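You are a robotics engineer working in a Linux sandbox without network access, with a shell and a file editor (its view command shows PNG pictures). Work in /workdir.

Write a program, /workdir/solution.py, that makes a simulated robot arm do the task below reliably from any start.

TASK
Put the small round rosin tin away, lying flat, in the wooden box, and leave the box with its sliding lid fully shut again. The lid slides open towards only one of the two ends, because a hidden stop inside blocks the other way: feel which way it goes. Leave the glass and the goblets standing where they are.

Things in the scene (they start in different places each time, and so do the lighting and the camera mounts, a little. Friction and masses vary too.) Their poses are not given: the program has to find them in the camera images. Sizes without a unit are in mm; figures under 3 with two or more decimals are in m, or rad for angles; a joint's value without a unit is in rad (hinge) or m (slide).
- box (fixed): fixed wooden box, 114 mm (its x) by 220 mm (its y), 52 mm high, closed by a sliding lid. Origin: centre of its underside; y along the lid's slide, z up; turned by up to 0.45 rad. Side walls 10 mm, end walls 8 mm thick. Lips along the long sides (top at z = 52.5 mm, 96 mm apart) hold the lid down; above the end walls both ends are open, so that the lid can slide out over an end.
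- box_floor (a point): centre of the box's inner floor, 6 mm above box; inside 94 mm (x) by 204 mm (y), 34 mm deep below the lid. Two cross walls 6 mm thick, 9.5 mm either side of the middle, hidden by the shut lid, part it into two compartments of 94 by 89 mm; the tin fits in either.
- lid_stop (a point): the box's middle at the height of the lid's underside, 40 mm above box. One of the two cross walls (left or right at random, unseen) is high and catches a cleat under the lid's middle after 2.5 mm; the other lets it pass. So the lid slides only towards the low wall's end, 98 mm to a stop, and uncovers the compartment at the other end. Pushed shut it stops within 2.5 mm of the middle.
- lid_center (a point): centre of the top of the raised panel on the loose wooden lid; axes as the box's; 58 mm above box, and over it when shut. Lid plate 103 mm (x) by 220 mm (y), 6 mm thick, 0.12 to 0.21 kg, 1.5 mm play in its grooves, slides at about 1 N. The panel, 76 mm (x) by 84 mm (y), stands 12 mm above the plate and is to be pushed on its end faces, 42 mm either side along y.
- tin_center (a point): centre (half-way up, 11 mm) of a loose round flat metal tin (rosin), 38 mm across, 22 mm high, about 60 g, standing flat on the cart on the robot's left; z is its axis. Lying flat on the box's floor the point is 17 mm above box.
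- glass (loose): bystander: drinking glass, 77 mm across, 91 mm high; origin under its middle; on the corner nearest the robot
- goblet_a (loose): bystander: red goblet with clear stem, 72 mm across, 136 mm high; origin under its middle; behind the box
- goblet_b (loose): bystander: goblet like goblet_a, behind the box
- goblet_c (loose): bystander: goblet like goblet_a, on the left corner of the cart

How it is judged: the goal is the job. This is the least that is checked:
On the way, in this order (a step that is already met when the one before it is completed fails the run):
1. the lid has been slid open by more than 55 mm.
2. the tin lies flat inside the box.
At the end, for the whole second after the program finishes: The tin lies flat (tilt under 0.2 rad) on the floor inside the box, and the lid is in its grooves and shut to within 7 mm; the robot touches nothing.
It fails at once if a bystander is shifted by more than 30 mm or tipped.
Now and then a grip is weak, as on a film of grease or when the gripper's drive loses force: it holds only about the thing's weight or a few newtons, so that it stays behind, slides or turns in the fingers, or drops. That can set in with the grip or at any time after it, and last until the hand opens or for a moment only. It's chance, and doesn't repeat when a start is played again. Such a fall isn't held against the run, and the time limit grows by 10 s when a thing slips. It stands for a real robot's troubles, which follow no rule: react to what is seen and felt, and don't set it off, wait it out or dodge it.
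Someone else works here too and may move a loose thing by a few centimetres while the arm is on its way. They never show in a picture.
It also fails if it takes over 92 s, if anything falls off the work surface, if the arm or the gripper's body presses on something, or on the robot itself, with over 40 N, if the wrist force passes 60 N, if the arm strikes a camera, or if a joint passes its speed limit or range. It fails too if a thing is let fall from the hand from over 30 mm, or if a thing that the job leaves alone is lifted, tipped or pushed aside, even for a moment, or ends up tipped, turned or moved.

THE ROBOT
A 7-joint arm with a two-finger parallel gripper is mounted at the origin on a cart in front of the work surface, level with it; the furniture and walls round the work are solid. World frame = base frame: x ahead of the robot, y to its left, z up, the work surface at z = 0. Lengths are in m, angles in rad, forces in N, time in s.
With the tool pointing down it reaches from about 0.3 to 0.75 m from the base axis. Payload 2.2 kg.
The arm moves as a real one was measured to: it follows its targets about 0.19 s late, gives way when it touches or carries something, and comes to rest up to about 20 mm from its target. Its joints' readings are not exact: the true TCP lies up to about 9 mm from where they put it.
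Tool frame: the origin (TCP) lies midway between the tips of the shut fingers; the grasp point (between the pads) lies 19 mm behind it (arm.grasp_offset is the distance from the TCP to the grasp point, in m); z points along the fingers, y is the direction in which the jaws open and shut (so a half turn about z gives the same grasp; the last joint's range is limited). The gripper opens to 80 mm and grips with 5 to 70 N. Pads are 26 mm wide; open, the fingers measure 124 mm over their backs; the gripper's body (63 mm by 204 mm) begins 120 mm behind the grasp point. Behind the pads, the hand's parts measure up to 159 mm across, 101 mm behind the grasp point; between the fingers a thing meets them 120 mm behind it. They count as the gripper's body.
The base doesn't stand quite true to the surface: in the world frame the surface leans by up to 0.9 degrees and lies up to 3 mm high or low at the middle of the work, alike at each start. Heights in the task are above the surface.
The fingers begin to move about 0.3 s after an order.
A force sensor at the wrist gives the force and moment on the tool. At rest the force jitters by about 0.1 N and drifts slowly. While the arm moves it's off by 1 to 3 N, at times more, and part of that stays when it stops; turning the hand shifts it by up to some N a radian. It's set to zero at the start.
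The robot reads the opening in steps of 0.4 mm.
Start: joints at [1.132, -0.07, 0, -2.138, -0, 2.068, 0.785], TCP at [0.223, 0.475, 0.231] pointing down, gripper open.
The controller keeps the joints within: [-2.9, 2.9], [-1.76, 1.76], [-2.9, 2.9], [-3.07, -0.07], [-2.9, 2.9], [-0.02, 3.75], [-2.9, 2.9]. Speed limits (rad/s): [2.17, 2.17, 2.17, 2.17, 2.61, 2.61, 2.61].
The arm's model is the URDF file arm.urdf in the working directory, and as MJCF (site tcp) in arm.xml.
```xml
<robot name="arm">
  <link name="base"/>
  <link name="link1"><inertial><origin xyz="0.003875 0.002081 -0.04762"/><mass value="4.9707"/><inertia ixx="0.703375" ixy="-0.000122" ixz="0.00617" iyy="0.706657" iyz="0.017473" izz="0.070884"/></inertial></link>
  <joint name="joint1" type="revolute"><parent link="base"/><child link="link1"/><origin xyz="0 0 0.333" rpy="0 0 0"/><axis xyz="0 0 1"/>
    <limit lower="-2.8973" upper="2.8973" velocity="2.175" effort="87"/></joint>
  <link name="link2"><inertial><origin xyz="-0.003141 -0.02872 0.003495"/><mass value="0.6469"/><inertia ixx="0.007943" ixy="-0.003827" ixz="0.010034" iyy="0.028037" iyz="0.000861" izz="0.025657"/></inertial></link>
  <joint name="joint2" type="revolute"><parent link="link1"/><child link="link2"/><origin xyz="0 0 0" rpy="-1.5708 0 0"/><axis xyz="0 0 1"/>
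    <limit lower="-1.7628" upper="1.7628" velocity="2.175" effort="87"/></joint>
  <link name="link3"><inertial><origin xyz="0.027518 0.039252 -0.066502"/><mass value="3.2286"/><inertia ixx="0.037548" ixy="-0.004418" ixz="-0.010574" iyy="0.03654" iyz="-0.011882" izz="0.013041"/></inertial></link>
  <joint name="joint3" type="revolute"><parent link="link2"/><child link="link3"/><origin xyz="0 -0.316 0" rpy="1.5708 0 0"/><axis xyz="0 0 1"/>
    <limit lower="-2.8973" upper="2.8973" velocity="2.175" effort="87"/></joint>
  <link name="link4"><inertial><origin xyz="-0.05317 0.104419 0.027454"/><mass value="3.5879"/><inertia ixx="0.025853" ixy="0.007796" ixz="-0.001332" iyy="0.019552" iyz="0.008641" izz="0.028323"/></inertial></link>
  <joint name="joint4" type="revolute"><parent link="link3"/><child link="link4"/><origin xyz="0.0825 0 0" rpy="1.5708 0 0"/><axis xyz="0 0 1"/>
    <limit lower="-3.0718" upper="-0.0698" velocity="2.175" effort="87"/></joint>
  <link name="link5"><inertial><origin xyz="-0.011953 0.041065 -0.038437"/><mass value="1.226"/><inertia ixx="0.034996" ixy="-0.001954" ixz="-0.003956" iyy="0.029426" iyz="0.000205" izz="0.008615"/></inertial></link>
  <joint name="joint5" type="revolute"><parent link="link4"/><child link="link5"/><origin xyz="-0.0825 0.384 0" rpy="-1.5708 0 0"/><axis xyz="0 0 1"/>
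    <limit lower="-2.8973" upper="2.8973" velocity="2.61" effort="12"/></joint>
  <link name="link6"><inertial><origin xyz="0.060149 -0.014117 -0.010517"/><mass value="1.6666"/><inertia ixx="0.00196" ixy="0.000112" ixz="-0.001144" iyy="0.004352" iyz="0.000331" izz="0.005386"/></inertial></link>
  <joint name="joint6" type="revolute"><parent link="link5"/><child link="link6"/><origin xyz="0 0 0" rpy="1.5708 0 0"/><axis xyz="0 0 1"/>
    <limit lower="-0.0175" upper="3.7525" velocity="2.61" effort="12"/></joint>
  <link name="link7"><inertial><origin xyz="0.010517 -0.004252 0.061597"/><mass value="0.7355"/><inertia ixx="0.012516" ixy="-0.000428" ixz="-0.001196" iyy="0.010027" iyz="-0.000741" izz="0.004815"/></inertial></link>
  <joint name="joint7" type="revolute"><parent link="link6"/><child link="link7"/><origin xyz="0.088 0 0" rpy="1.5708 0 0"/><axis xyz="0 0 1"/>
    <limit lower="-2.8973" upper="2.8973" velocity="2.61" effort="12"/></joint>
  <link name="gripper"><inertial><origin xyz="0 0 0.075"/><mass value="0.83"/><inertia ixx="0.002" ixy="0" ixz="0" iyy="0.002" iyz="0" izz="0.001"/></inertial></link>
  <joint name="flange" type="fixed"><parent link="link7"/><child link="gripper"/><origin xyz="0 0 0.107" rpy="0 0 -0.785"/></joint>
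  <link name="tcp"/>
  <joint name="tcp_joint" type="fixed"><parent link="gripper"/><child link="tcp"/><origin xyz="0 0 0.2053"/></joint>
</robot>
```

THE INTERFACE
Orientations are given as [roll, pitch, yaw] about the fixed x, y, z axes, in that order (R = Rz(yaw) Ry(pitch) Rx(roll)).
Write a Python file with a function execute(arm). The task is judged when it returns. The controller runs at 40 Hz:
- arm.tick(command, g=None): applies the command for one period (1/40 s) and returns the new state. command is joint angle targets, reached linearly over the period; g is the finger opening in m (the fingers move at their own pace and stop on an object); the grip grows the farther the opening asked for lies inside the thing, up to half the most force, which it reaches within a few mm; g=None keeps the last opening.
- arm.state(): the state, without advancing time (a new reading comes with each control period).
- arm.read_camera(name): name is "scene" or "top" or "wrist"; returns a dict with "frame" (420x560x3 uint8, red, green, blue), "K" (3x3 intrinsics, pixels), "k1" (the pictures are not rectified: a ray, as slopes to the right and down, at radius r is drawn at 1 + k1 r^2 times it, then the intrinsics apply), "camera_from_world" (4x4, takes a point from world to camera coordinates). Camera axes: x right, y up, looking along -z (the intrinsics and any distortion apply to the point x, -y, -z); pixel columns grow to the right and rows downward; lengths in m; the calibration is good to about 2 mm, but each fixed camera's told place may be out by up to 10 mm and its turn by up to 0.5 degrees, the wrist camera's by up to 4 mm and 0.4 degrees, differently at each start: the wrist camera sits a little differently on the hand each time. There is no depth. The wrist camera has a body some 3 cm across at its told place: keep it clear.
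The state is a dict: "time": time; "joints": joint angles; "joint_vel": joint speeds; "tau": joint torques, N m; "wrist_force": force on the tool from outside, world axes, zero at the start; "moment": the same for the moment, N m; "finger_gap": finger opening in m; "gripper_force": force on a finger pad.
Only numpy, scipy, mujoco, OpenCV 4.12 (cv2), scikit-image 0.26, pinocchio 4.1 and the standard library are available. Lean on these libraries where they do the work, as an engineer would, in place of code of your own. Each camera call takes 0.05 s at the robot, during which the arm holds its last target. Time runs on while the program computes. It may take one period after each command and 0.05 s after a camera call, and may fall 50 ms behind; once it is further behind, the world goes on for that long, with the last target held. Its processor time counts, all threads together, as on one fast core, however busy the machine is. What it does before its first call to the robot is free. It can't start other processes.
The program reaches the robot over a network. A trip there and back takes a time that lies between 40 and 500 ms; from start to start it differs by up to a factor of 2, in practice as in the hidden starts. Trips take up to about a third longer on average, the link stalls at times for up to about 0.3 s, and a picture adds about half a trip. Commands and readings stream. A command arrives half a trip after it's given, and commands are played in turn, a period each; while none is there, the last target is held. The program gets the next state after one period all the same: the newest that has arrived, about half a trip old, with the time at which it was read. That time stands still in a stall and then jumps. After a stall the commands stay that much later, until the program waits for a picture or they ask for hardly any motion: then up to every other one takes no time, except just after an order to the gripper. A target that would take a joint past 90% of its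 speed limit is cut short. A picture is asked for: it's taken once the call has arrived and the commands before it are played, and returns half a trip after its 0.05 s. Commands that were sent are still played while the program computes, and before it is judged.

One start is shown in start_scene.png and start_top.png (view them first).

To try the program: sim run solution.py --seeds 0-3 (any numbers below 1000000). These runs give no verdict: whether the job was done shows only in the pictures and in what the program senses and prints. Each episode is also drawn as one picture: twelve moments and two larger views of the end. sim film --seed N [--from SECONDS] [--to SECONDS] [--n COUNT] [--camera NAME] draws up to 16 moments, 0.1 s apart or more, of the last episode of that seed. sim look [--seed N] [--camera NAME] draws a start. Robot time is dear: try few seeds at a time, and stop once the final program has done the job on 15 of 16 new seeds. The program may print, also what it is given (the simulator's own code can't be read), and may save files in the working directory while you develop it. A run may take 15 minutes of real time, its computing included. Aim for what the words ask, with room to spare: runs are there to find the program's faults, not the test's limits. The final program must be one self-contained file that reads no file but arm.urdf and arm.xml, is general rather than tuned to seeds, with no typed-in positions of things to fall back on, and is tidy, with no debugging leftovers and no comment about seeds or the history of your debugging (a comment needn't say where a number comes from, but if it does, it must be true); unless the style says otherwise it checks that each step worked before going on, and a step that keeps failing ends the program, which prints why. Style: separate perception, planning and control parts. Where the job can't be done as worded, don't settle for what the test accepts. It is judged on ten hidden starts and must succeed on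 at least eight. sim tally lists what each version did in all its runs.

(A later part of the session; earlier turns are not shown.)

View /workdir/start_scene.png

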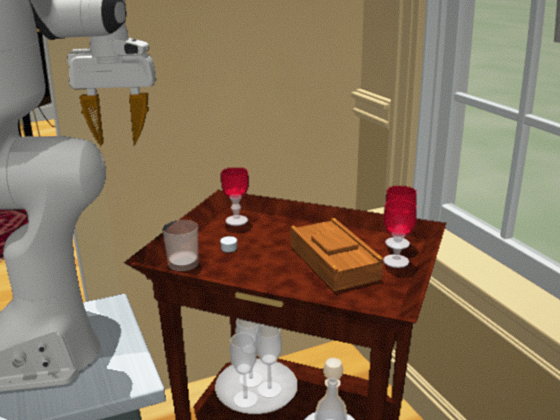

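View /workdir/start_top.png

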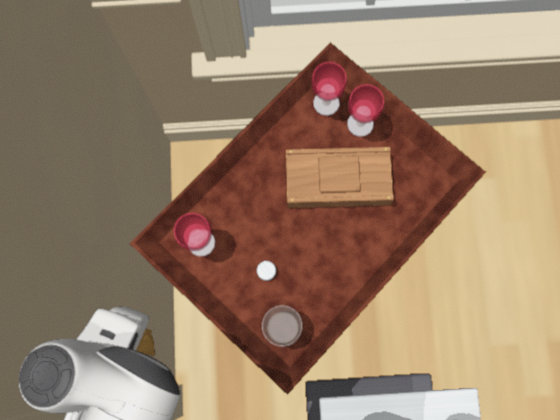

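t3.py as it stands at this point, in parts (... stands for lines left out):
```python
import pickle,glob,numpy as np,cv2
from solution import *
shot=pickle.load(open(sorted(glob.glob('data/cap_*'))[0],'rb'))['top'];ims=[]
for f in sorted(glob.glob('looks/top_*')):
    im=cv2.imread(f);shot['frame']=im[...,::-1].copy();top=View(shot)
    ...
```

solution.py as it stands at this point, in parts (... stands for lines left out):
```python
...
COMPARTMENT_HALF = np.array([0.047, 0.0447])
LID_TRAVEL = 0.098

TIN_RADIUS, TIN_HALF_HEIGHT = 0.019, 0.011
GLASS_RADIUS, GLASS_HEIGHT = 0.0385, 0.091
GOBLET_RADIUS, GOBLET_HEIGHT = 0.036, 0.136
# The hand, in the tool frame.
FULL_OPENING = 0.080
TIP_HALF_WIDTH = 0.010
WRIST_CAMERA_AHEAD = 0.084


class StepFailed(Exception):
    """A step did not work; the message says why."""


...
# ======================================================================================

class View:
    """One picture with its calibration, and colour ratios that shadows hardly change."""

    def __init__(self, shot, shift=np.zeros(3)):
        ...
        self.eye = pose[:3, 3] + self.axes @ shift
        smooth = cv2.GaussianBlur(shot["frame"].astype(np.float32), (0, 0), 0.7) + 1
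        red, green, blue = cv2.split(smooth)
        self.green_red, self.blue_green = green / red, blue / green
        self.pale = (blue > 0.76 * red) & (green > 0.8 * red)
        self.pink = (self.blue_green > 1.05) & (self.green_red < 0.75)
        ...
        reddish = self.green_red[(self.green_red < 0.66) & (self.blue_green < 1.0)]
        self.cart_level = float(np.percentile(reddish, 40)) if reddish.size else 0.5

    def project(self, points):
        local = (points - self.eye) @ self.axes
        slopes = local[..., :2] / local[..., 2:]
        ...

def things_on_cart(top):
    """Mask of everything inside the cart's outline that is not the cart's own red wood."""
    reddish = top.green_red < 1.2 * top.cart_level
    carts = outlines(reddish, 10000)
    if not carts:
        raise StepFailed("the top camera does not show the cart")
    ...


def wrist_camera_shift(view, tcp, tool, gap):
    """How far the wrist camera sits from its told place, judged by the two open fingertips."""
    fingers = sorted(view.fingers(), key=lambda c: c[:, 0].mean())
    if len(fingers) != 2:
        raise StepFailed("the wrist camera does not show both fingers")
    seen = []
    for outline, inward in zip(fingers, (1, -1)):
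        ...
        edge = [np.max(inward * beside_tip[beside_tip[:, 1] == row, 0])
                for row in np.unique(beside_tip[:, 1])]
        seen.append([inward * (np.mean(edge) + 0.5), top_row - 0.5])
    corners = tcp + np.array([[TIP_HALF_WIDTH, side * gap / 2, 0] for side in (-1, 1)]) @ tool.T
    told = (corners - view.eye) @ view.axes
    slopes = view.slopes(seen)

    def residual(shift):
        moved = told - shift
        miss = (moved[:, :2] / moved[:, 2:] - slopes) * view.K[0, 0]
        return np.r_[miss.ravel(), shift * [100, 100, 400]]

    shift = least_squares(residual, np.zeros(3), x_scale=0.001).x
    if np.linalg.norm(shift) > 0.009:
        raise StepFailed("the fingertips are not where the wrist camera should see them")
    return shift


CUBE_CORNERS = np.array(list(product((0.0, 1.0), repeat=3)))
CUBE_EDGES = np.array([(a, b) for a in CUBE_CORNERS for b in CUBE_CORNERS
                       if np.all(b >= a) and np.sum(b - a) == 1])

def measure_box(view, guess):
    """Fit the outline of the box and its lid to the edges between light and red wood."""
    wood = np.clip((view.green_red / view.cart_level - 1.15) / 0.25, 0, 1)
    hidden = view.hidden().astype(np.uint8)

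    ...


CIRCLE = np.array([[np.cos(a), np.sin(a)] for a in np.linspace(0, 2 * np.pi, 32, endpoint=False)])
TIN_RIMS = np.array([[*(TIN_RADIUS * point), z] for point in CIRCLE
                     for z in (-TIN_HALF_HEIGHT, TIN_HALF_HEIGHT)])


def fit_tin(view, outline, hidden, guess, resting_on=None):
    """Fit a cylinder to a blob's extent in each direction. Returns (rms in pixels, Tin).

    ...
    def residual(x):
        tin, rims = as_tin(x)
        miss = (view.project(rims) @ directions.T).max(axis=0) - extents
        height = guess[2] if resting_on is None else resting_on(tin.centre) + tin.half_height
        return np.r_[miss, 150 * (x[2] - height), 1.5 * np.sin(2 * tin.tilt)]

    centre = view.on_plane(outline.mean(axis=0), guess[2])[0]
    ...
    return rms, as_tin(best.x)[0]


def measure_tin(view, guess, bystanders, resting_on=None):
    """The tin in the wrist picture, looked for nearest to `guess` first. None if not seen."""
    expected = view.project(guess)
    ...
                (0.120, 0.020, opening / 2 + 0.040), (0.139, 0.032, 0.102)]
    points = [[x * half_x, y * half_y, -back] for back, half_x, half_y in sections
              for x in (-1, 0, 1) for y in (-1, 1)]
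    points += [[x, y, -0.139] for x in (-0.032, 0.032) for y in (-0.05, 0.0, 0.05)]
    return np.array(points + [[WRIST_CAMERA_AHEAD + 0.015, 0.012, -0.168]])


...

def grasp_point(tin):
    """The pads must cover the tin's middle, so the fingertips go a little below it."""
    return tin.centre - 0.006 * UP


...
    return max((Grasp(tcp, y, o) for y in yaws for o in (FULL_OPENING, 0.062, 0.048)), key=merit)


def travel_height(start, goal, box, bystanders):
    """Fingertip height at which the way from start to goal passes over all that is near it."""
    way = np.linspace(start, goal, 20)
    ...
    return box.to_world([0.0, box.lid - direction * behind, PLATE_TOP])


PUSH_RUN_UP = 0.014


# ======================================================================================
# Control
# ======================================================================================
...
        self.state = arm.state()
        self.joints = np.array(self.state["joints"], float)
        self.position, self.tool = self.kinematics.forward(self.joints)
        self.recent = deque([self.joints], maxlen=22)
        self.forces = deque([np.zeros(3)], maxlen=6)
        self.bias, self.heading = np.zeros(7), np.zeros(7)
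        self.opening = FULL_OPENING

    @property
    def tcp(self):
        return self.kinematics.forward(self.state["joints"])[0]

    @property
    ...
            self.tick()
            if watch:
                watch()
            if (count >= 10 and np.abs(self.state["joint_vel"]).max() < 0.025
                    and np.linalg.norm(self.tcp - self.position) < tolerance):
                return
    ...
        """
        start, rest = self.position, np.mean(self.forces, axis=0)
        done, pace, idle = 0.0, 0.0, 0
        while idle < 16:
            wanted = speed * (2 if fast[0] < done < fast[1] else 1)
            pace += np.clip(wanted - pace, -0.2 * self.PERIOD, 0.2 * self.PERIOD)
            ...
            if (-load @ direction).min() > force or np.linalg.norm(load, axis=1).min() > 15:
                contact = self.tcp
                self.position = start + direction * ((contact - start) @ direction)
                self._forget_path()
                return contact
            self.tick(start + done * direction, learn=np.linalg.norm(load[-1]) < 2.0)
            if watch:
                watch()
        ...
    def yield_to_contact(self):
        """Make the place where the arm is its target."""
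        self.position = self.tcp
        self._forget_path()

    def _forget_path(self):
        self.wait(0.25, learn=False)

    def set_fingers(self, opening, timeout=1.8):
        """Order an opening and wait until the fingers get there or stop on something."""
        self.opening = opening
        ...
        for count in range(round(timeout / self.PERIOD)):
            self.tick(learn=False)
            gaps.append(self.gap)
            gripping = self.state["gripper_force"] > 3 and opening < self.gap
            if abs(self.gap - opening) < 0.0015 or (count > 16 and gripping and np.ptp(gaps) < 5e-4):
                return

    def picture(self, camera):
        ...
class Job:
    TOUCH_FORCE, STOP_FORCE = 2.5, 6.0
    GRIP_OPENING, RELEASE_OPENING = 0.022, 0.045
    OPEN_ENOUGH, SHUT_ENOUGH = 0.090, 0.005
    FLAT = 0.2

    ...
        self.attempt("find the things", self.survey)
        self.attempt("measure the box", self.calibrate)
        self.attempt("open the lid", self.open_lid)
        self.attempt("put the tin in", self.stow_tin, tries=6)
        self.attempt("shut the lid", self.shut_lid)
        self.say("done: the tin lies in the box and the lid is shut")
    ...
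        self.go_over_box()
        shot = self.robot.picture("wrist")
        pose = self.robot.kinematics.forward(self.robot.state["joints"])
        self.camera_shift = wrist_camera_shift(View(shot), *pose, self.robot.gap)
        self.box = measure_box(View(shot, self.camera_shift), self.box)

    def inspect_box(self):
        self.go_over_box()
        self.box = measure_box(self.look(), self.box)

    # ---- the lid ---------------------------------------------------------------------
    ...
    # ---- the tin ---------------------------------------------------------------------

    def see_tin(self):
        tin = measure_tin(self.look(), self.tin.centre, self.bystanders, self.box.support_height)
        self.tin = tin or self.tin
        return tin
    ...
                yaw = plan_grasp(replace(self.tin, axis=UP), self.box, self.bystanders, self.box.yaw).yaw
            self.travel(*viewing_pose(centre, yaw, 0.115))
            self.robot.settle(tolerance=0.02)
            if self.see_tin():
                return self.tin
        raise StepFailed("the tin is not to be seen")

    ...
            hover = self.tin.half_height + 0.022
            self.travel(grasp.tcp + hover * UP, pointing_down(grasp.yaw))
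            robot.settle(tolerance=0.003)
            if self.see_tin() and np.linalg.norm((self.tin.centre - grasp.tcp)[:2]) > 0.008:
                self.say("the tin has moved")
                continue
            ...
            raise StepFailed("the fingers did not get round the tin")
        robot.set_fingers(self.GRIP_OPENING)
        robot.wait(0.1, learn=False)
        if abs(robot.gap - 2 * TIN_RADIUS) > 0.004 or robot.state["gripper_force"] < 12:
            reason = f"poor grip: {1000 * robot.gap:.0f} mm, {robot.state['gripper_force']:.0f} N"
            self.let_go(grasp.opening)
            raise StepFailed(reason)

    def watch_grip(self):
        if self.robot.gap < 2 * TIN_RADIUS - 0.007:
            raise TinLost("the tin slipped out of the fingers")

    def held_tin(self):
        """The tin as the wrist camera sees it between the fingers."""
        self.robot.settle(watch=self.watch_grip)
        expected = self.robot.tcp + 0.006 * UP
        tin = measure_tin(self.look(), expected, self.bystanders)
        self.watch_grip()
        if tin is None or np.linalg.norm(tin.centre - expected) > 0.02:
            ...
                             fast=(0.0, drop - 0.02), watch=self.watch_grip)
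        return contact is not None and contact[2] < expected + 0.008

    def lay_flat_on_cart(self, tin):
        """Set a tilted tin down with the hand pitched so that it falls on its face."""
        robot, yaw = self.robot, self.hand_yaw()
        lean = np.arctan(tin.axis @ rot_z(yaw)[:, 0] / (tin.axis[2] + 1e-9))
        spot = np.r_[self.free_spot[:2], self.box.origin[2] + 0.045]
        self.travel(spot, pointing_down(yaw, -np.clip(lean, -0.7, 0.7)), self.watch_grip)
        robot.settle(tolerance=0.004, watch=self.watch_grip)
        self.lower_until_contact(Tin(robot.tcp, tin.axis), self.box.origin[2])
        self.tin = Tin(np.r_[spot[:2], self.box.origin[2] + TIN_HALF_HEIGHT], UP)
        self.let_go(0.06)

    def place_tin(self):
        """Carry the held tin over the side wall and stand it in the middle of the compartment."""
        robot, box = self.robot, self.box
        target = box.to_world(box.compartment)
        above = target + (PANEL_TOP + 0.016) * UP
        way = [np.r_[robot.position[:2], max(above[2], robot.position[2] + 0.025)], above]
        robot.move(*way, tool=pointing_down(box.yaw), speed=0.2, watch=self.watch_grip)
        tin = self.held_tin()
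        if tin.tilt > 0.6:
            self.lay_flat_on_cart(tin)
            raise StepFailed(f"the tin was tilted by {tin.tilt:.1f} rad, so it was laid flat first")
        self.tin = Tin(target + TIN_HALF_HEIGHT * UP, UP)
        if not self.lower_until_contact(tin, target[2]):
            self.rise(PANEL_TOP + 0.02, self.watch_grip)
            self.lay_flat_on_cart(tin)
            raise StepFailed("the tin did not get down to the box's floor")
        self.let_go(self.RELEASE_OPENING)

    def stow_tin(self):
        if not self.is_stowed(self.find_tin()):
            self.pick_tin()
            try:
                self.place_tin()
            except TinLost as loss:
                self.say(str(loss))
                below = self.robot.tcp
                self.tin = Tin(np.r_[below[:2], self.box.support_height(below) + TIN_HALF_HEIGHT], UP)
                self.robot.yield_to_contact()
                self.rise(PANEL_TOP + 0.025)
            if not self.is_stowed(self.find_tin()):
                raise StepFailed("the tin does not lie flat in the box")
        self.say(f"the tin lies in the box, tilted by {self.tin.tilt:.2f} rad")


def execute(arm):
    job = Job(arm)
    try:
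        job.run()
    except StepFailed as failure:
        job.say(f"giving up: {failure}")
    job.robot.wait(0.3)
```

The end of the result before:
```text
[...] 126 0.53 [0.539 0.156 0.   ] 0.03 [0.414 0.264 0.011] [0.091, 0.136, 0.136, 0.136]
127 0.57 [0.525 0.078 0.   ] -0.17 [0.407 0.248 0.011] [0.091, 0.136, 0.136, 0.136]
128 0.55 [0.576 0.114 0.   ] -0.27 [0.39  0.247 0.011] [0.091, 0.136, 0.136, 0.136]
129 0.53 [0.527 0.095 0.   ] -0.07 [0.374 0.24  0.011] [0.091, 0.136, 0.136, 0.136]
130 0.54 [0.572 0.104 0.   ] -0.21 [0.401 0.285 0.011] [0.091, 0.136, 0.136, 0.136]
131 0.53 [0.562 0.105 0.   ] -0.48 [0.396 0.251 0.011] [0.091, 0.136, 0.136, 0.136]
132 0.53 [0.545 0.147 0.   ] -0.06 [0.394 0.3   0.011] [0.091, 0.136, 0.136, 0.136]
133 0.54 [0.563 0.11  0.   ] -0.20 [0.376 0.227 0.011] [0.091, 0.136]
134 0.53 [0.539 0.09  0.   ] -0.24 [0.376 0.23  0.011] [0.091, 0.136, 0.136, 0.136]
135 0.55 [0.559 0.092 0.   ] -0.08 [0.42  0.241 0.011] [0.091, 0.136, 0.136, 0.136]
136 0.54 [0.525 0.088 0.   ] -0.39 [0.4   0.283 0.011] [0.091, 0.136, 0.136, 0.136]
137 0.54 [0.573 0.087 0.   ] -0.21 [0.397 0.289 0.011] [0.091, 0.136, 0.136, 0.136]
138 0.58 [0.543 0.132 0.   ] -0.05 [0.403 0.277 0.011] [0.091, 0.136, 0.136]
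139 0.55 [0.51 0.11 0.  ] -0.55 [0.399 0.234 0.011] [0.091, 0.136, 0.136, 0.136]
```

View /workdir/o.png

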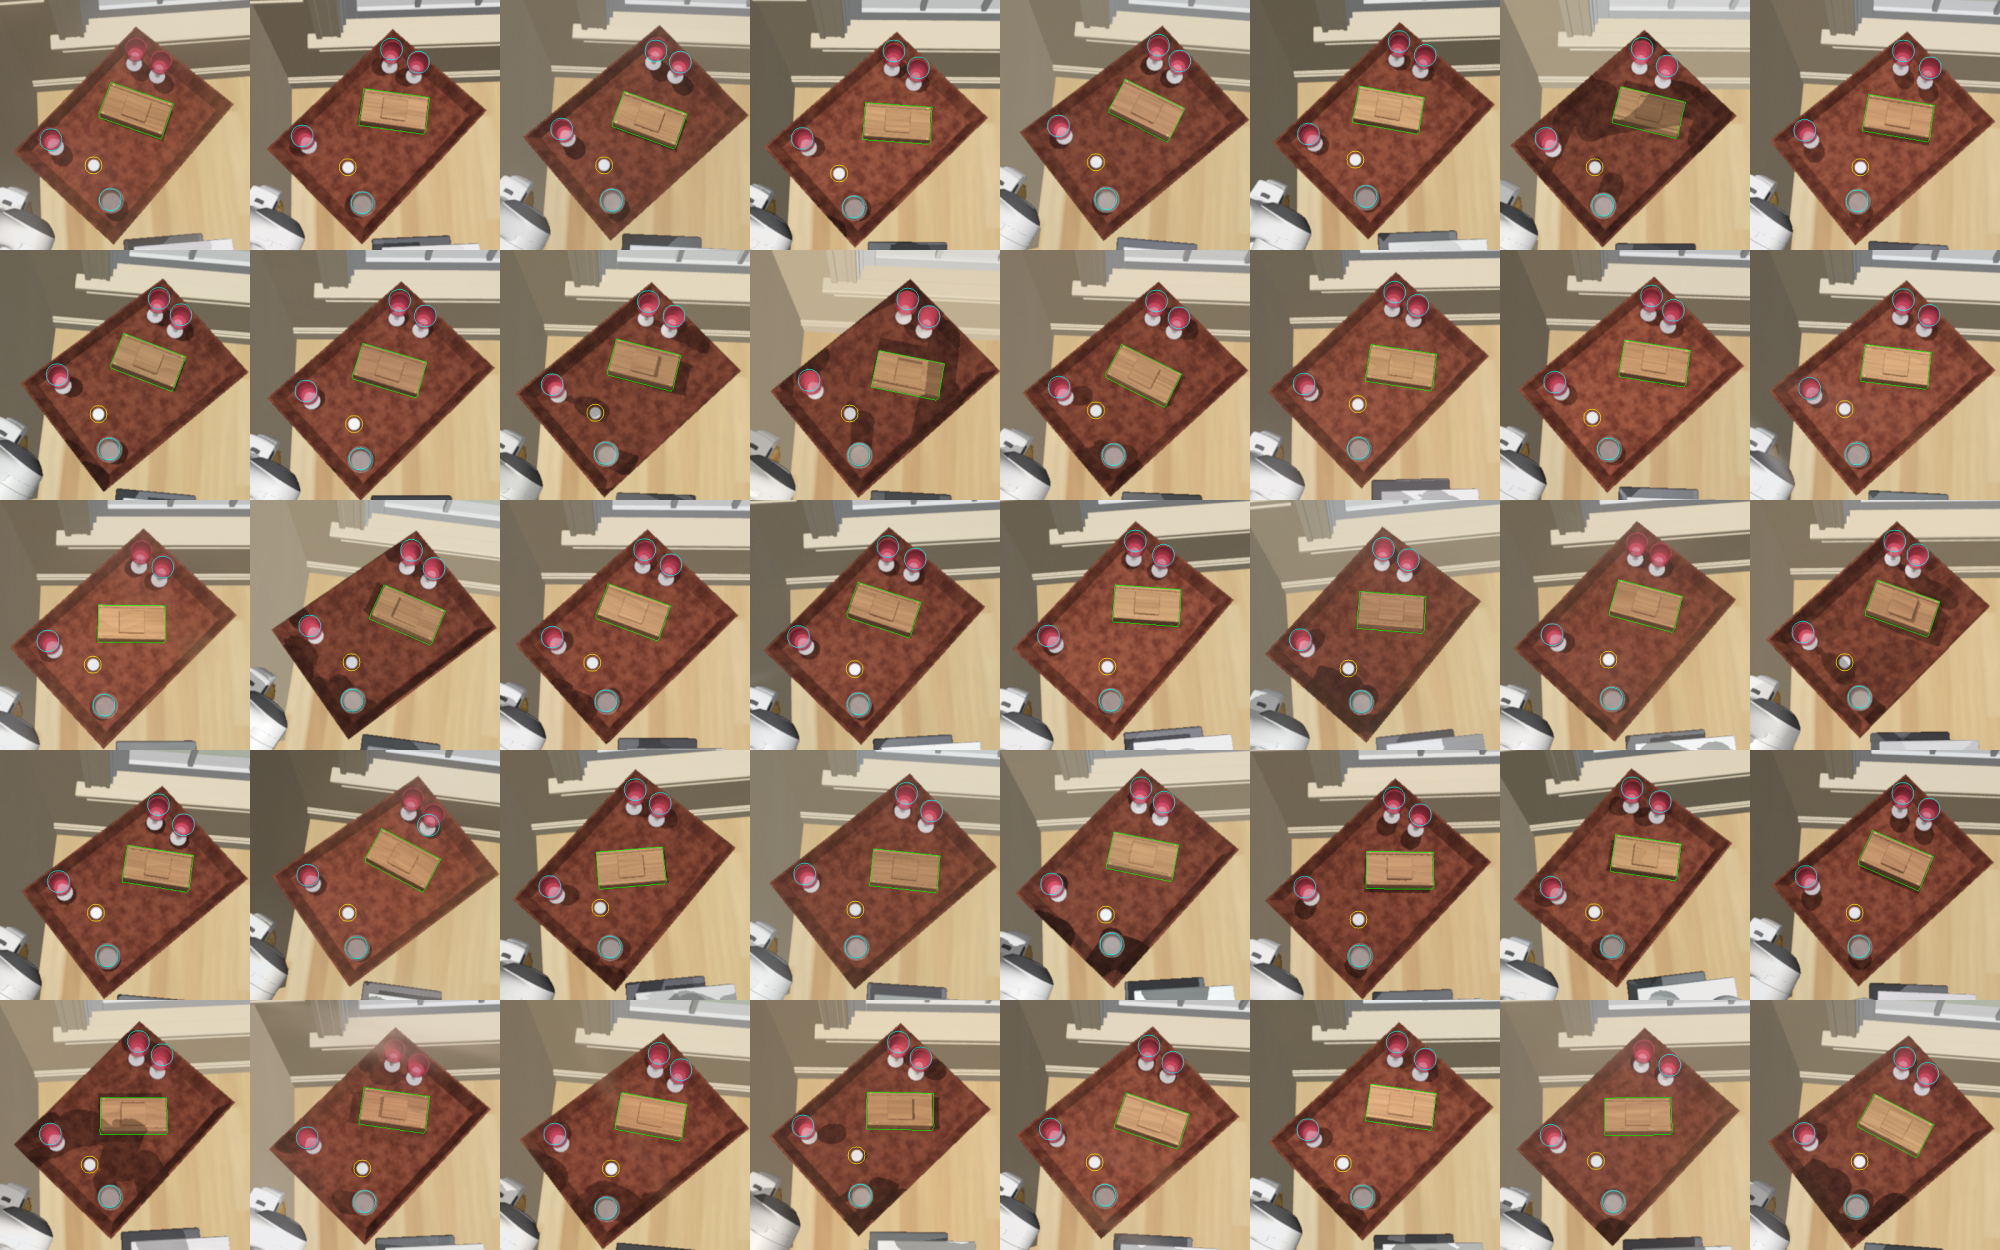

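```bash
cd /workdir; for s in $(seq 100 129); do f=$(sim look --seed $s --camera wrist | awk '{print $2}'); cp $f looks/wrist_$s.png; done; cat > t4.py <<'E'
import glob,numpy as np,cv2,pickle
rows=[]
L=[cv2.imread('looks/top_%d.png'%s) for s in (133,122,106)]+[pickle.load(open('data/run_1799213363127.pkl','rb'))[1][3][1]['frame'][...,::-1]]
for im in L:
    b,g,r=cv2.split(cv2.GaussianBlur(im.astype('f4'),(0,0),.7)+1)
    h=np.degrees(np.arctan2(np.sqrt(3)*(g-b),2*r-g-b))
    rows.append(np.hstack([im]+[cv2.applyColorMap(np.clip(x*255,0,255).astype('u1'),cv2.COLORMAP_TURBO) for x in((h+20)/70,b/r)]))
cv2.imwrite('o.png',np.vstack(rows))
W=[cv2.resize(cv2.imread(f),(320,240),interpolation=cv2.INTER_AREA) for f in sorted(glob.glob('looks/wrist*'))]
cv2.imwrite('o2.png',np.vstack([np.hstack(W[i:i+6]) for i in range(0,30,6)]))
E
python3 t4.py
```

View /workdir/o.png

View /workdir/o2.png

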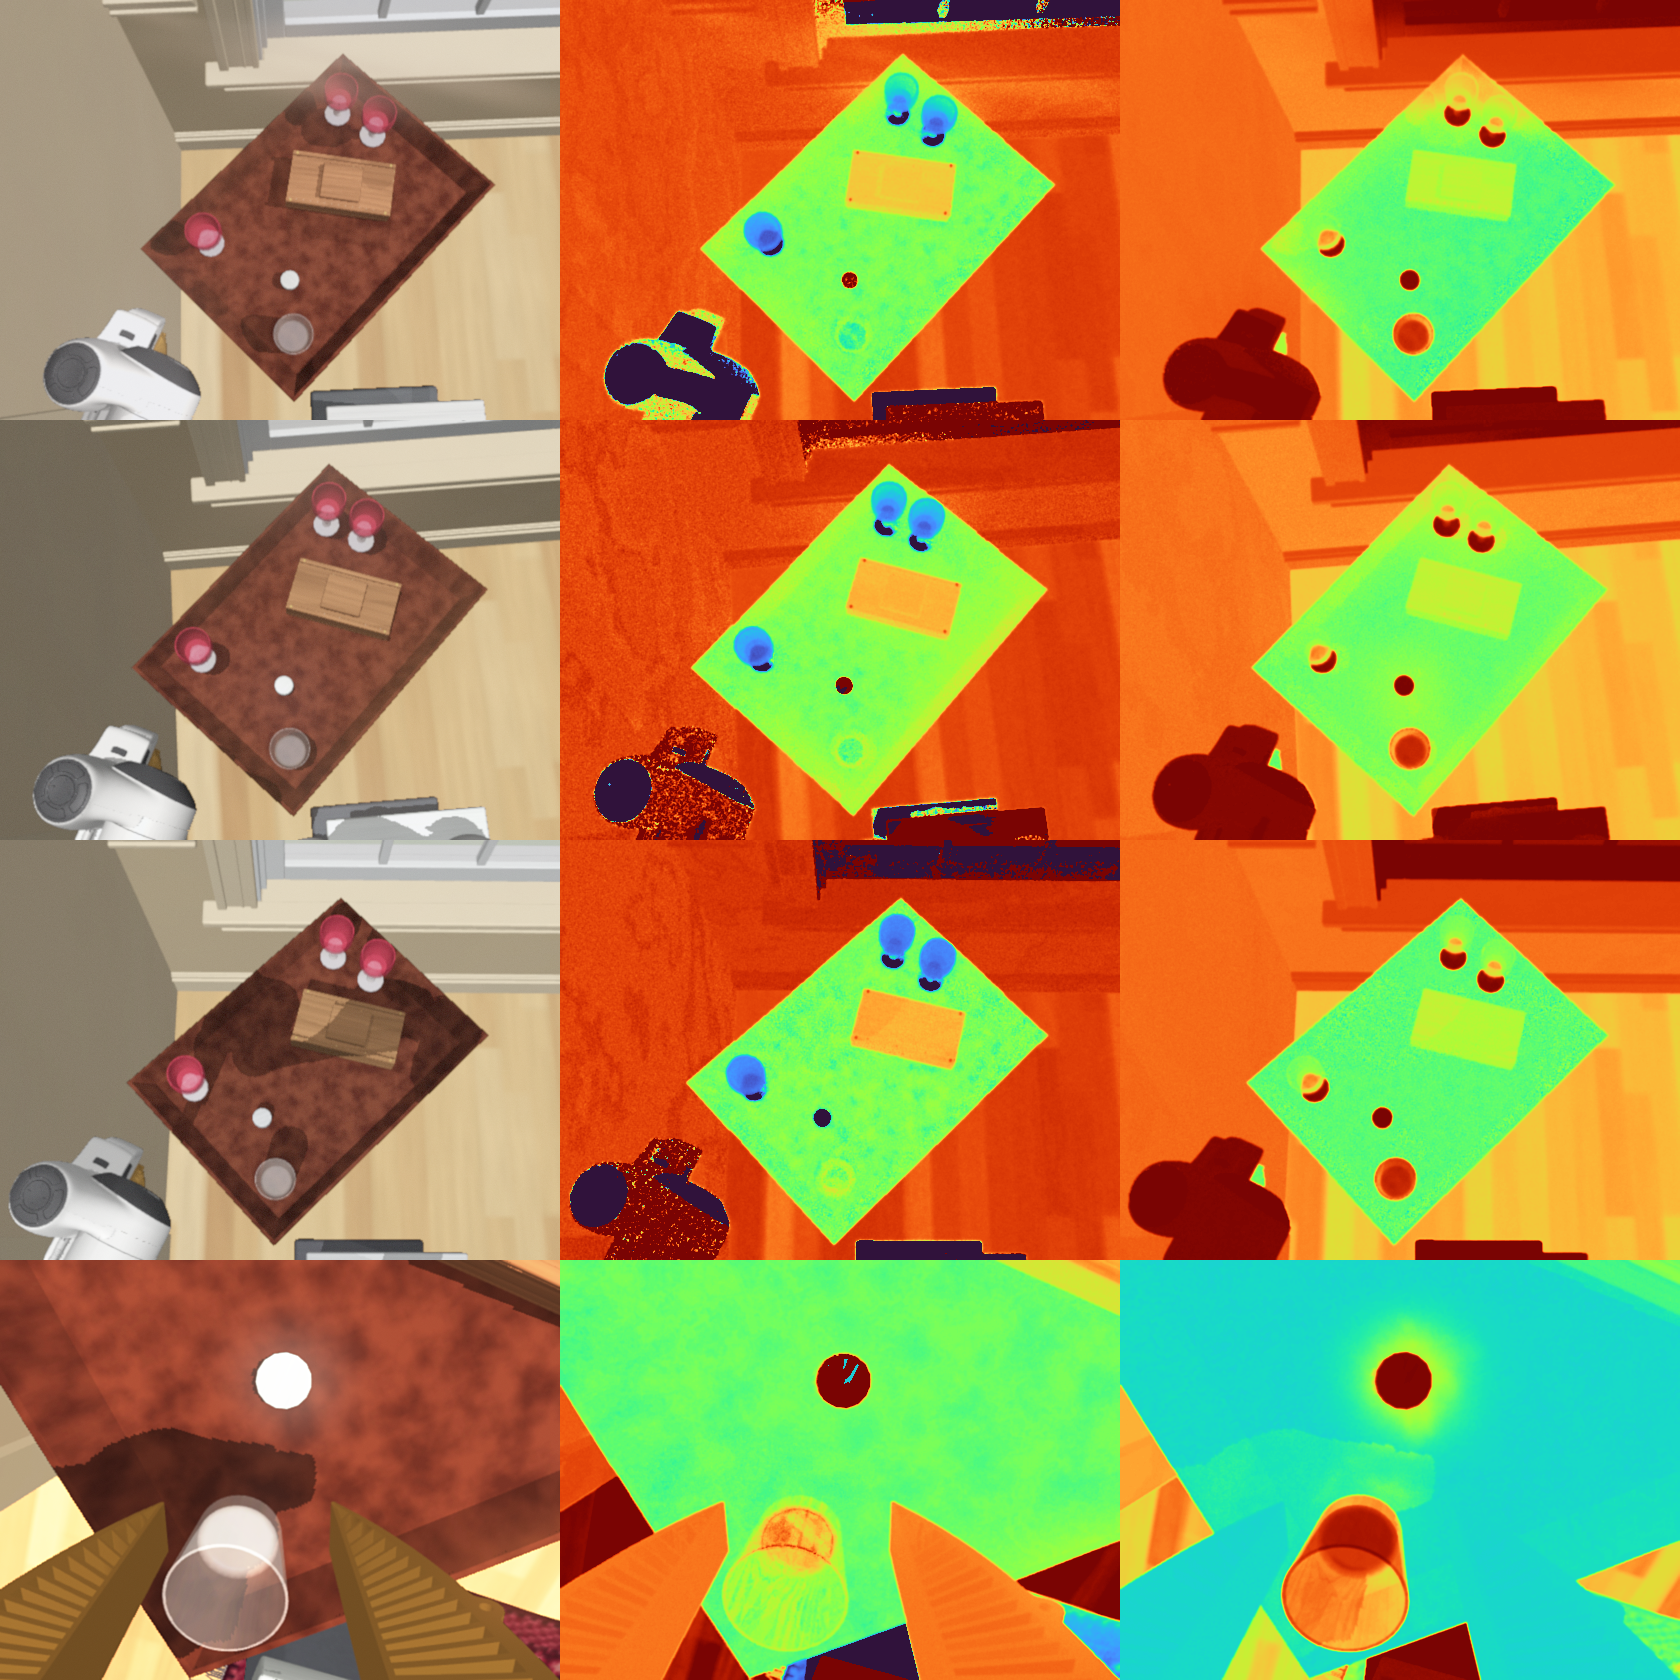

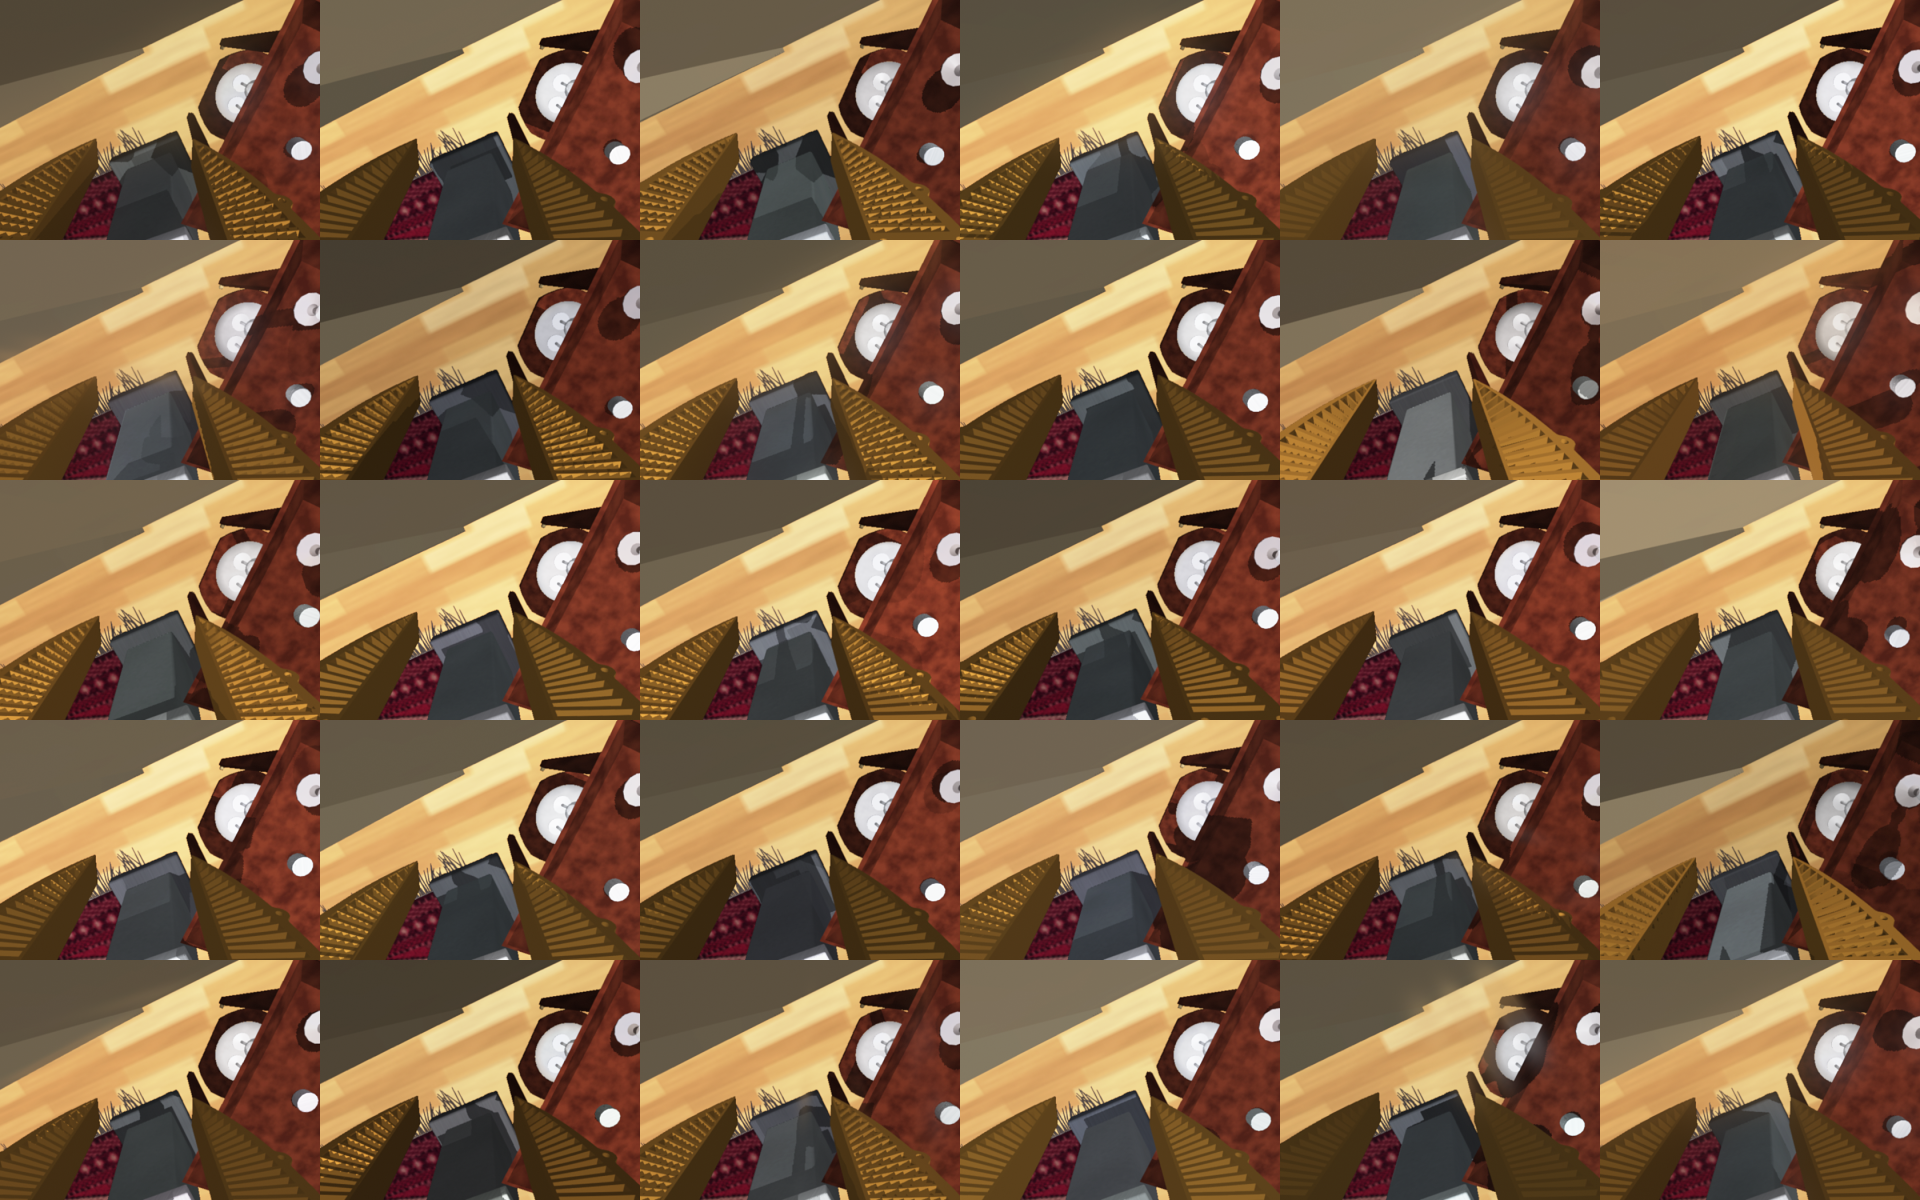

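```bash
cd /workdir; cat > ed.py <<'E'
s=open('solution.py').read()
def rep(a,b):
    global s
    assert s.count(a)==1,(s.count(a),a)
    s=s.replace(a,b)
def between(a,b,new):
    global s
    i=s.index(a);j=s.index(b,i);s=s[:i]+new+s[j:]
rep('''"""One picture with its calibration, and colour ratios that shadows hardly change."""''','''"""One picture with its calibration, and colour measures that shadows hardly change."""''')
between('        self.green_red, self.blue_green =','    def project','''        self.hue = np.degrees(np.arctan2(np.sqrt(3) * (green - blue), 2 * red - green - blue))
        self.paleness = np.minimum(blue / red, np.minimum(blue / green + 0.05, green / red))
        self.pale = self.paleness > 0.76
        self.ochre = (blue < 0.57 * green) & (self.hue > 26)
        reddish = self.hue[(self.hue > 3) & (self.hue < 21) & ~self.pale]
        self.cart_hue = float(np.median(reddish)) if reddish.size else 12.0
        self.pink = (self.hue < self.cart_hue - 8) & ~self.pale

''')
rep('''    reddish = top.green_red < 1.2 * top.cart_level
''','''    reddish = (top.hue < top.cart_hue + 8) & (top.paleness < 0.72)
''')
between('    fingers = sorted(view.fingers()','    def residual(shift)','''    corners = tcp + np.array([[TIP_HALF_WIDTH, side * gap / 2, 0] for side in (-1, 1)]) @ tool.T
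    seen = []
    for expected, inward in zip(view.project(corners).astype(int), (1, -1)):
        left, top = expected - 25
        blobs = outlines(view.ochre[top:top + 60, left:left + 50], 150)
        if not blobs:
            return None
        outline = blobs[0] + [left, top]
        top_row = outline[:, 1].min()
        edge = [np.max(inward * outline[outline[:, 1] == row, 0])
                for row in range(top_row + 2, min(top_row + 9, outline[:, 1].max() + 1))]
        seen.append([inward * (np.mean(edge) + 0.5), top_row - 0.5])
    told = (corners - view.eye) @ view.axes
    slopes = view.slopes(seen)

''')
rep('''"""How far the wrist camera sits from its told place, judged by the two open fingertips."""''','''"""How far the wrist camera sits from its told place, judged by the two open fingertips.

    None if the fingertips cannot be made out.
    """''')
between('    shift = least_squares(residual, np.zeros(3)','CUBE_CORNERS =','''    fit = least_squares(residual, np.zeros(3), x_scale=0.001)
    return fit.x if np.linalg.norm(fit.x) < 0.008 and np.abs(fit.fun).max() < 2.5 else None


''')
rep('np.clip((view.green_red / view.cart_level - 1.15) / 0.25, 0, 1)','np.clip((view.hue - view.cart_hue - 3) / 10, 0, 1)')
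between('TIN_RIMS =','def fit_tin','''TIN_RIMS = np.array([[*((TIN_RADIUS - inset) * point), side * (TIN_HALF_HEIGHT - TIN_BEVEL + inset)]
                     for point in CIRCLE for side in (-1, 1) for inset in (0.0, TIN_BEVEL)])


''')
rep('TIN_RADIUS, TIN_HALF_HEIGHT = 0.019, 0.011','TIN_RADIUS, TIN_HALF_HEIGHT, TIN_BEVEL = 0.019, 0.011, 0.002')
between('def fit_tin','    reaches =','''def fit_tin(view, outline, hidden, guess, likely_height):
    """Fit a cylinder to a blob's extent in each direction. Returns (rms in pixels, Tin).

    `likely_height` says at what height the centre of a given Tin is to be expected.
    """
''')
rep('''        height = guess[2] if resting_on is None else resting_on(tin.centre) + tin.half_height
        return np.r_[miss, 150 * (x[2] - height), 1.5 * np.sin(2 * tin.tilt)]''','''        return np.r_[miss, 150 * (x[2] - likely_height(tin)), 1.5 * np.sin(2 * tin.tilt)]''')
between('def measure_tin','# =====','''def measure_tin(view, guess, box, bystanders, held=False):
    """The tin in the wrist picture, looked for nearest to `guess` first. None if not seen."""
    expected = view.project(guess)
    area = np.pi * (TIN_RADIUS / view.pixel_size(guess)) ** 2
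    behind_hand = view.hidden().astype(np.uint8)
    behind_box = behind_hand | cv2.dilate(box_silhouette(view, box), np.ones((5, 5), np.uint8))

    def likely_height(tin):
        return guess[2] if held else box.support_height(tin.centre) + tin.half_height

    for paleness in (0.76, 0.86):  # the second cuts through the glare round a sunlit tin
        blobs = [c for c in outlines(view.paleness > paleness, 0.3 * area)
                 if cv2.contourArea(c) < 2.6 * area]
        for outline in sorted(blobs, key=lambda c: np.linalg.norm(c.mean(axis=0) - expected))[:3]:
            below = view.on_plane(outline.mean(axis=0), box.origin[2] + TIN_HALF_HEIGHT)[0]
            if not held and is_glassware(below, bystanders):
                continue
            beside_box = not held and sample(behind_box, outline).mean() < 0.7
            rms, tin = fit_tin(view, outline, behind_box if beside_box else behind_hand,
                               guess, likely_height)
            if rms < 1.5 and abs(tin.centre[2] - likely_height(tin)) < 0.045:
                return tin
    return None


''')
rep('''    points += [[x, y, -0.139] for x in (-0.032, 0.032) for y in (-0.05, 0.0, 0.05)]
''','''    points += product((-0.032, 0.032), np.linspace(-0.102, 0.102, 5), (-0.139, -0.175, -0.21))
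    points += [[*(0.055 * point), -back] for point in CIRCLE[::8] for back in (0.24, 0.29)]
''')
rep('tin.centre - 0.006 * UP','tin.centre - GRIP_DEPTH * UP')
rep('''WRIST_CAMERA_AHEAD = 0.084
''','''WRIST_CAMERA_AHEAD = 0.084

GRIP_DEPTH = 0.006  # of the fingertips below the tin's middle
PUSH_RUN_UP = 0.014  # between the fingertips and the panel before a push
''')
rep('''

PUSH_RUN_UP = 0.014
''','')
rep('def travel_height(','''def plan_set_down(spot, pitch, box, bystanders):
    """Yaw at which the pitched hand has the most room while it sets the tin down at a spot."""
    outward = np.arctan2(spot[1], spot[0])
    hand = hand_points(0.06)

    def room(yaw):
        points = spot + hand @ pointing_down(yaw, pitch).T
        return min(clearance(points, box, bystanders), 0.05) - 0.005 * abs(yaw - outward)

    return max(outward + np.linspace(-1.6, 1.6, 17), key=room)


def travel_height(''')
# control
rep('''        self.recent = deque([self.joints], maxlen=22)
''','''        self.lag = self._measure_lag()
        self.recent = deque([self.joints], maxlen=self.lag + 8)
''')
rep('''    @property
    def tcp(self):''','''    def _measure_lag(self):
        """Periods from a command until its effect is read: the arm's lag and the network's trip."""
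        before = self.state["time"]
        self.picture("wrist")
        trip = np.clip(self.state["time"] - before - 0.05, 0.04, 0.5)
        return round((0.28 + trip) / self.PERIOD)

    @property
    def tcp(self):''')
rep('count >= 10 and','count >= self.lag - 3 and')
rep('while idle < 16:','while idle < self.lag + 3:')
rep('''                self._forget_path()
                return contact''','''                self.wait(0.25, learn=False)
                return contact''')
between('        self._forget_path()\n\n','    def set_fingers','''        self.wait(0.25, learn=False)

''')
rep('''            gripping = self.state["gripper_force"] > 3 and opening < self.gap
            if abs(self.gap - opening) < 0.0015 or (count > 16 and gripping and np.ptp(gaps) < 5e-4):
''','''            gripping = self.state["gripper_force"] > 3 and opening < self.gap and np.ptp(gaps) < 5e-4
            if abs(self.gap - opening) < 0.0015 or (gripping and count > self.lag):
''')
# job
rep('''    OPEN_ENOUGH,''','''    HOLDING_GAPS = 0.029, 0.041  # the pads give by a few mm
    OPEN_ENOUGH,''')
rep('''        self.camera_shift = wrist_camera_shift(View(shot), *pose, self.robot.gap)
''','''        shift = wrist_camera_shift(View(shot), *pose, self.robot.gap)
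        if shift is None:
            self.say("the fingertips are unclear, so the wrist camera's told place is used")
        else:
            self.camera_shift = shift
''')
rep('measure_tin(self.look(), self.tin.centre, self.bystanders, self.box.support_height)','measure_tin(self.look(), self.tin.centre, self.box, self.bystanders)')
rep('''            self.see_tin()
            off =''','''            if contact is None:
                robot.settle(timeout=0.5)
            self.see_tin()
            off =''')
rep('if abs(robot.gap - 2 * TIN_RADIUS) > 0.004 or robot','if not self.is_holding() or robot')
rep('''    def watch_grip(self):
        if self.robot.gap < 2 * TIN_RADIUS - 0.007:''','''    def is_holding(self):
        narrowest, widest = self.HOLDING_GAPS
        return self.robot.opening == self.GRIP_OPENING and narrowest < self.robot.gap < widest

    def watch_grip(self):
        if self.robot.gap < self.HOLDING_GAPS[0]:''')
rep('''self.robot.tcp + 0.006 * UP
        tin = measure_tin(self.look(), expected, self.bystanders)''','''self.robot.tcp + GRIP_DEPTH * UP
        tin = measure_tin(self.look(), expected, self.box, self.bystanders, held=True)''')
between('    def lay_flat_on_cart','def execute','''    def lay_flat_on_cart(self, tin):
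        """Set the held tin down, with the hand pitched so that a tilted tin falls on its face."""
        robot, cart = self.robot, self.box.origin[2]
        lean = np.arctan(tin.axis @ rot_z(self.hand_yaw())[:, 0] / (tin.axis[2] + 1e-9))
        pitch = -np.clip(lean, -0.85, 0.85)
        self.tin = Tin(np.r_[self.free_spot[:2], cart + TIN_HALF_HEIGHT], UP)
        yaw = plan_set_down(self.tin.centre, pitch, self.box, self.bystanders)
        self.travel(self.tin.centre + 0.08 * UP, pointing_down(yaw), self.watch_grip)
        robot.move(self.tin.centre + 0.035 * UP, tool=pointing_down(yaw, pitch), watch=self.watch_grip)
        robot.settle(tolerance=0.004, watch=self.watch_grip)
        robot.feel(-UP, 0.06, 0.025, self.TOUCH_FORCE + 0.5, watch=self.watch_grip)
        self.let_go(0.06)
        robot.move(robot.position + 0.02 * UP, tool=pointing_down(yaw))

    def place_tin(self):
        """Carry the held tin over the side wall and stand it in the middle of the compartment."""
        robot, box = self.robot, self.box
        target = box.to_world(box.compartment)
        above = target + (PANEL_TOP + 0.016) * UP
        height = max(above[2], travel_height(robot.position, above, box, self.bystanders))
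        robot.move(np.r_[robot.position[:2], height], np.r_[above[:2], height],
                   tool=pointing_down(box.yaw), speed=0.2, watch=self.watch_grip)
        tin = self.held_tin()
        if tin.tilt > 0.6:
            self.lay_flat_on_cart(tin)
            raise StepFailed(f"the tin was tilted by {tin.tilt:.1f} rad, so it was laid flat first")
        self.tin = Tin(target + TIN_HALF_HEIGHT * UP, UP)
        if not self.lower_until_contact(tin, target[2]):
            self.rise(PANEL_TOP + 0.025, self.watch_grip)
            self.lay_flat_on_cart(tin)
            self.inspect_box()
            if abs(self.box.lid) < self.OPEN_ENOUGH:
                self.open_lid()
            raise StepFailed("the tin did not get down to the box's floor")
        self.let_go(self.RELEASE_OPENING)

    def stow_tin(self):
        """Fetch the tin and place it, again if it slips, until it is seen lying in the box."""
        for _ in range(5):
            if not self.is_holding():
                if self.is_stowed(self.find_tin()):
                    self.say(f"the tin lies in the box, tilted by {self.tin.tilt:.2f} rad")
                    return
                self.pick_tin()
            try:
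                self.place_tin()
            except TinLost as loss:
                self.say(str(loss))
                below = self.robot.tcp
                self.tin = Tin(np.r_[below[:2], self.box.support_height(below) + TIN_HALF_HEIGHT], UP)
                self.robot.yield_to_contact()
                self.rise(PANEL_TOP + 0.025)
        raise StepFailed("the tin does not stay flat in the box")


''')
rep('self.stow_tin, tries=6','self.stow_tin, tries=4')
open('solution.py','w').write(s)
E
python3 ed.py; sed -i 's/top.cart_level/top.cart_hue/' t3.py; python3 t3.py | awk '{print $1,$2,NF,$(NF-3),$(NF-2),$(NF-1),$NF}' | column -c 200
cat > t5.py <<'E'
import pickle,glob,numpy as np,cv2,sys,time
from solution import *
np.set_printoptions(precision=1,suppress=True,linewidth=200)
k=Kinematics();c=pickle.load(open(sorted(glob.glob('data/cap_*'))[0],'rb'));shot=c['wrist'];R=[]
for f in sorted(glob.glob('looks/wrist*')):
    shot['frame']=cv2.imread(f)[...,::-1].copy();r=wrist_camera_shift(View(shot),*k.forward(c['state']['joints']),.0804);print(None if r is None else r*1e3,end=' ')
    if r is not None:R.append(r*1e3)
print(np.mean(R,0),np.std(R,0))
log,pics=pickle.load(open('data/run_1799213363127.pkl','rb'))
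for i,(n,p,s,sh,b,t) in enumerate(pics):
    if i in(1,2,8): bb=measure_box(View(p,sh),Box(**b));print(bb.origin*1e3,round(bb.yaw,3),bb.lid*1e3)
    elif i: T=measure_tin(View(p,sh),t['centre'] if i!=6 else k.forward(s['joints'])[0],Box(**b),[],held=i==6);print(T.centre*1e3,T.tilt)
E
python3 t5.py
sed -i 's/def mt(\*a):/def mt(*a, **k):/; s/om(\*a)/om(*a, **k)/; s/j = JOB\[0\]; pics.append((n, p, arm.state(), j.camera_shift.copy(), j.box and vars(j.box).copy(), j.tin and vars(j.tin).copy()))/j = JOB and JOB[0]; j and pics.append((n, p, arm.state(), j.camera_shift.copy(), j.box and vars(j.box).copy(), j.tin and vars(j.tin).copy()))/' wrap.txt
```

```text
[0.5 0.1 0. ] [0.1 0.1 0.4] [ 0.5  4.9 -2. ] [-1.5  0.7 -0.4] [0.9 0.1 0.7] [-2.8  2.7  0.2] [0.  1.9 2. ] [-0.2  2.8 -1.4] [ 0.6  0.6 -1.5] [-3.4  3.2 -0.1] [ 0.4 -0.1  1. ] [-0.1  1.2 -0.7] [-1.8  2.7  0.3] [-0.2  5.6 -0. ] [ 0.3  1.8 -1.5] [ 0.7  5.4 -2.8] [2.3 6.1 0.8] [ 0.1  4.7 -2.4] [ 1.4  3.2 -0.1] [-0.6 -2.1  0.3] [ 2.3  3.4 -0.4] [-1.8  3.9  0.6] [-0.1  2.  -2.5] [0.9 1.6 1. ] [ 0.1  0.4 -1.6] [-0.8  2.2  0.4] [ 1.4  1.9 -0.2] [ 1.7  1.9 -1.3] [-1.8  4.9  0.7] [ 1.8  0.7 -0.4] [ 0.   2.3 -0.4] [1.4 1.9 1.2]
[584.9 137.9   6.1] -0.021 -0.40633560415095243
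[585.6 135.6   7.4] -0.024 97.15200706448626
[419.3 230.6  19.6] 0.02873801235600197
[418.5 229.6  15.4] 0.01770947787492238
[418.7 229.7  15.9] 0.03821392094615866
[582.1  79.6  90.1] 0.07357832791613925
[585.5  79.5  23.4] 0.026174120225782777
[585.1 134.9   7.1] -0.021 -2.3779275326730724
bash: column: command not found
```

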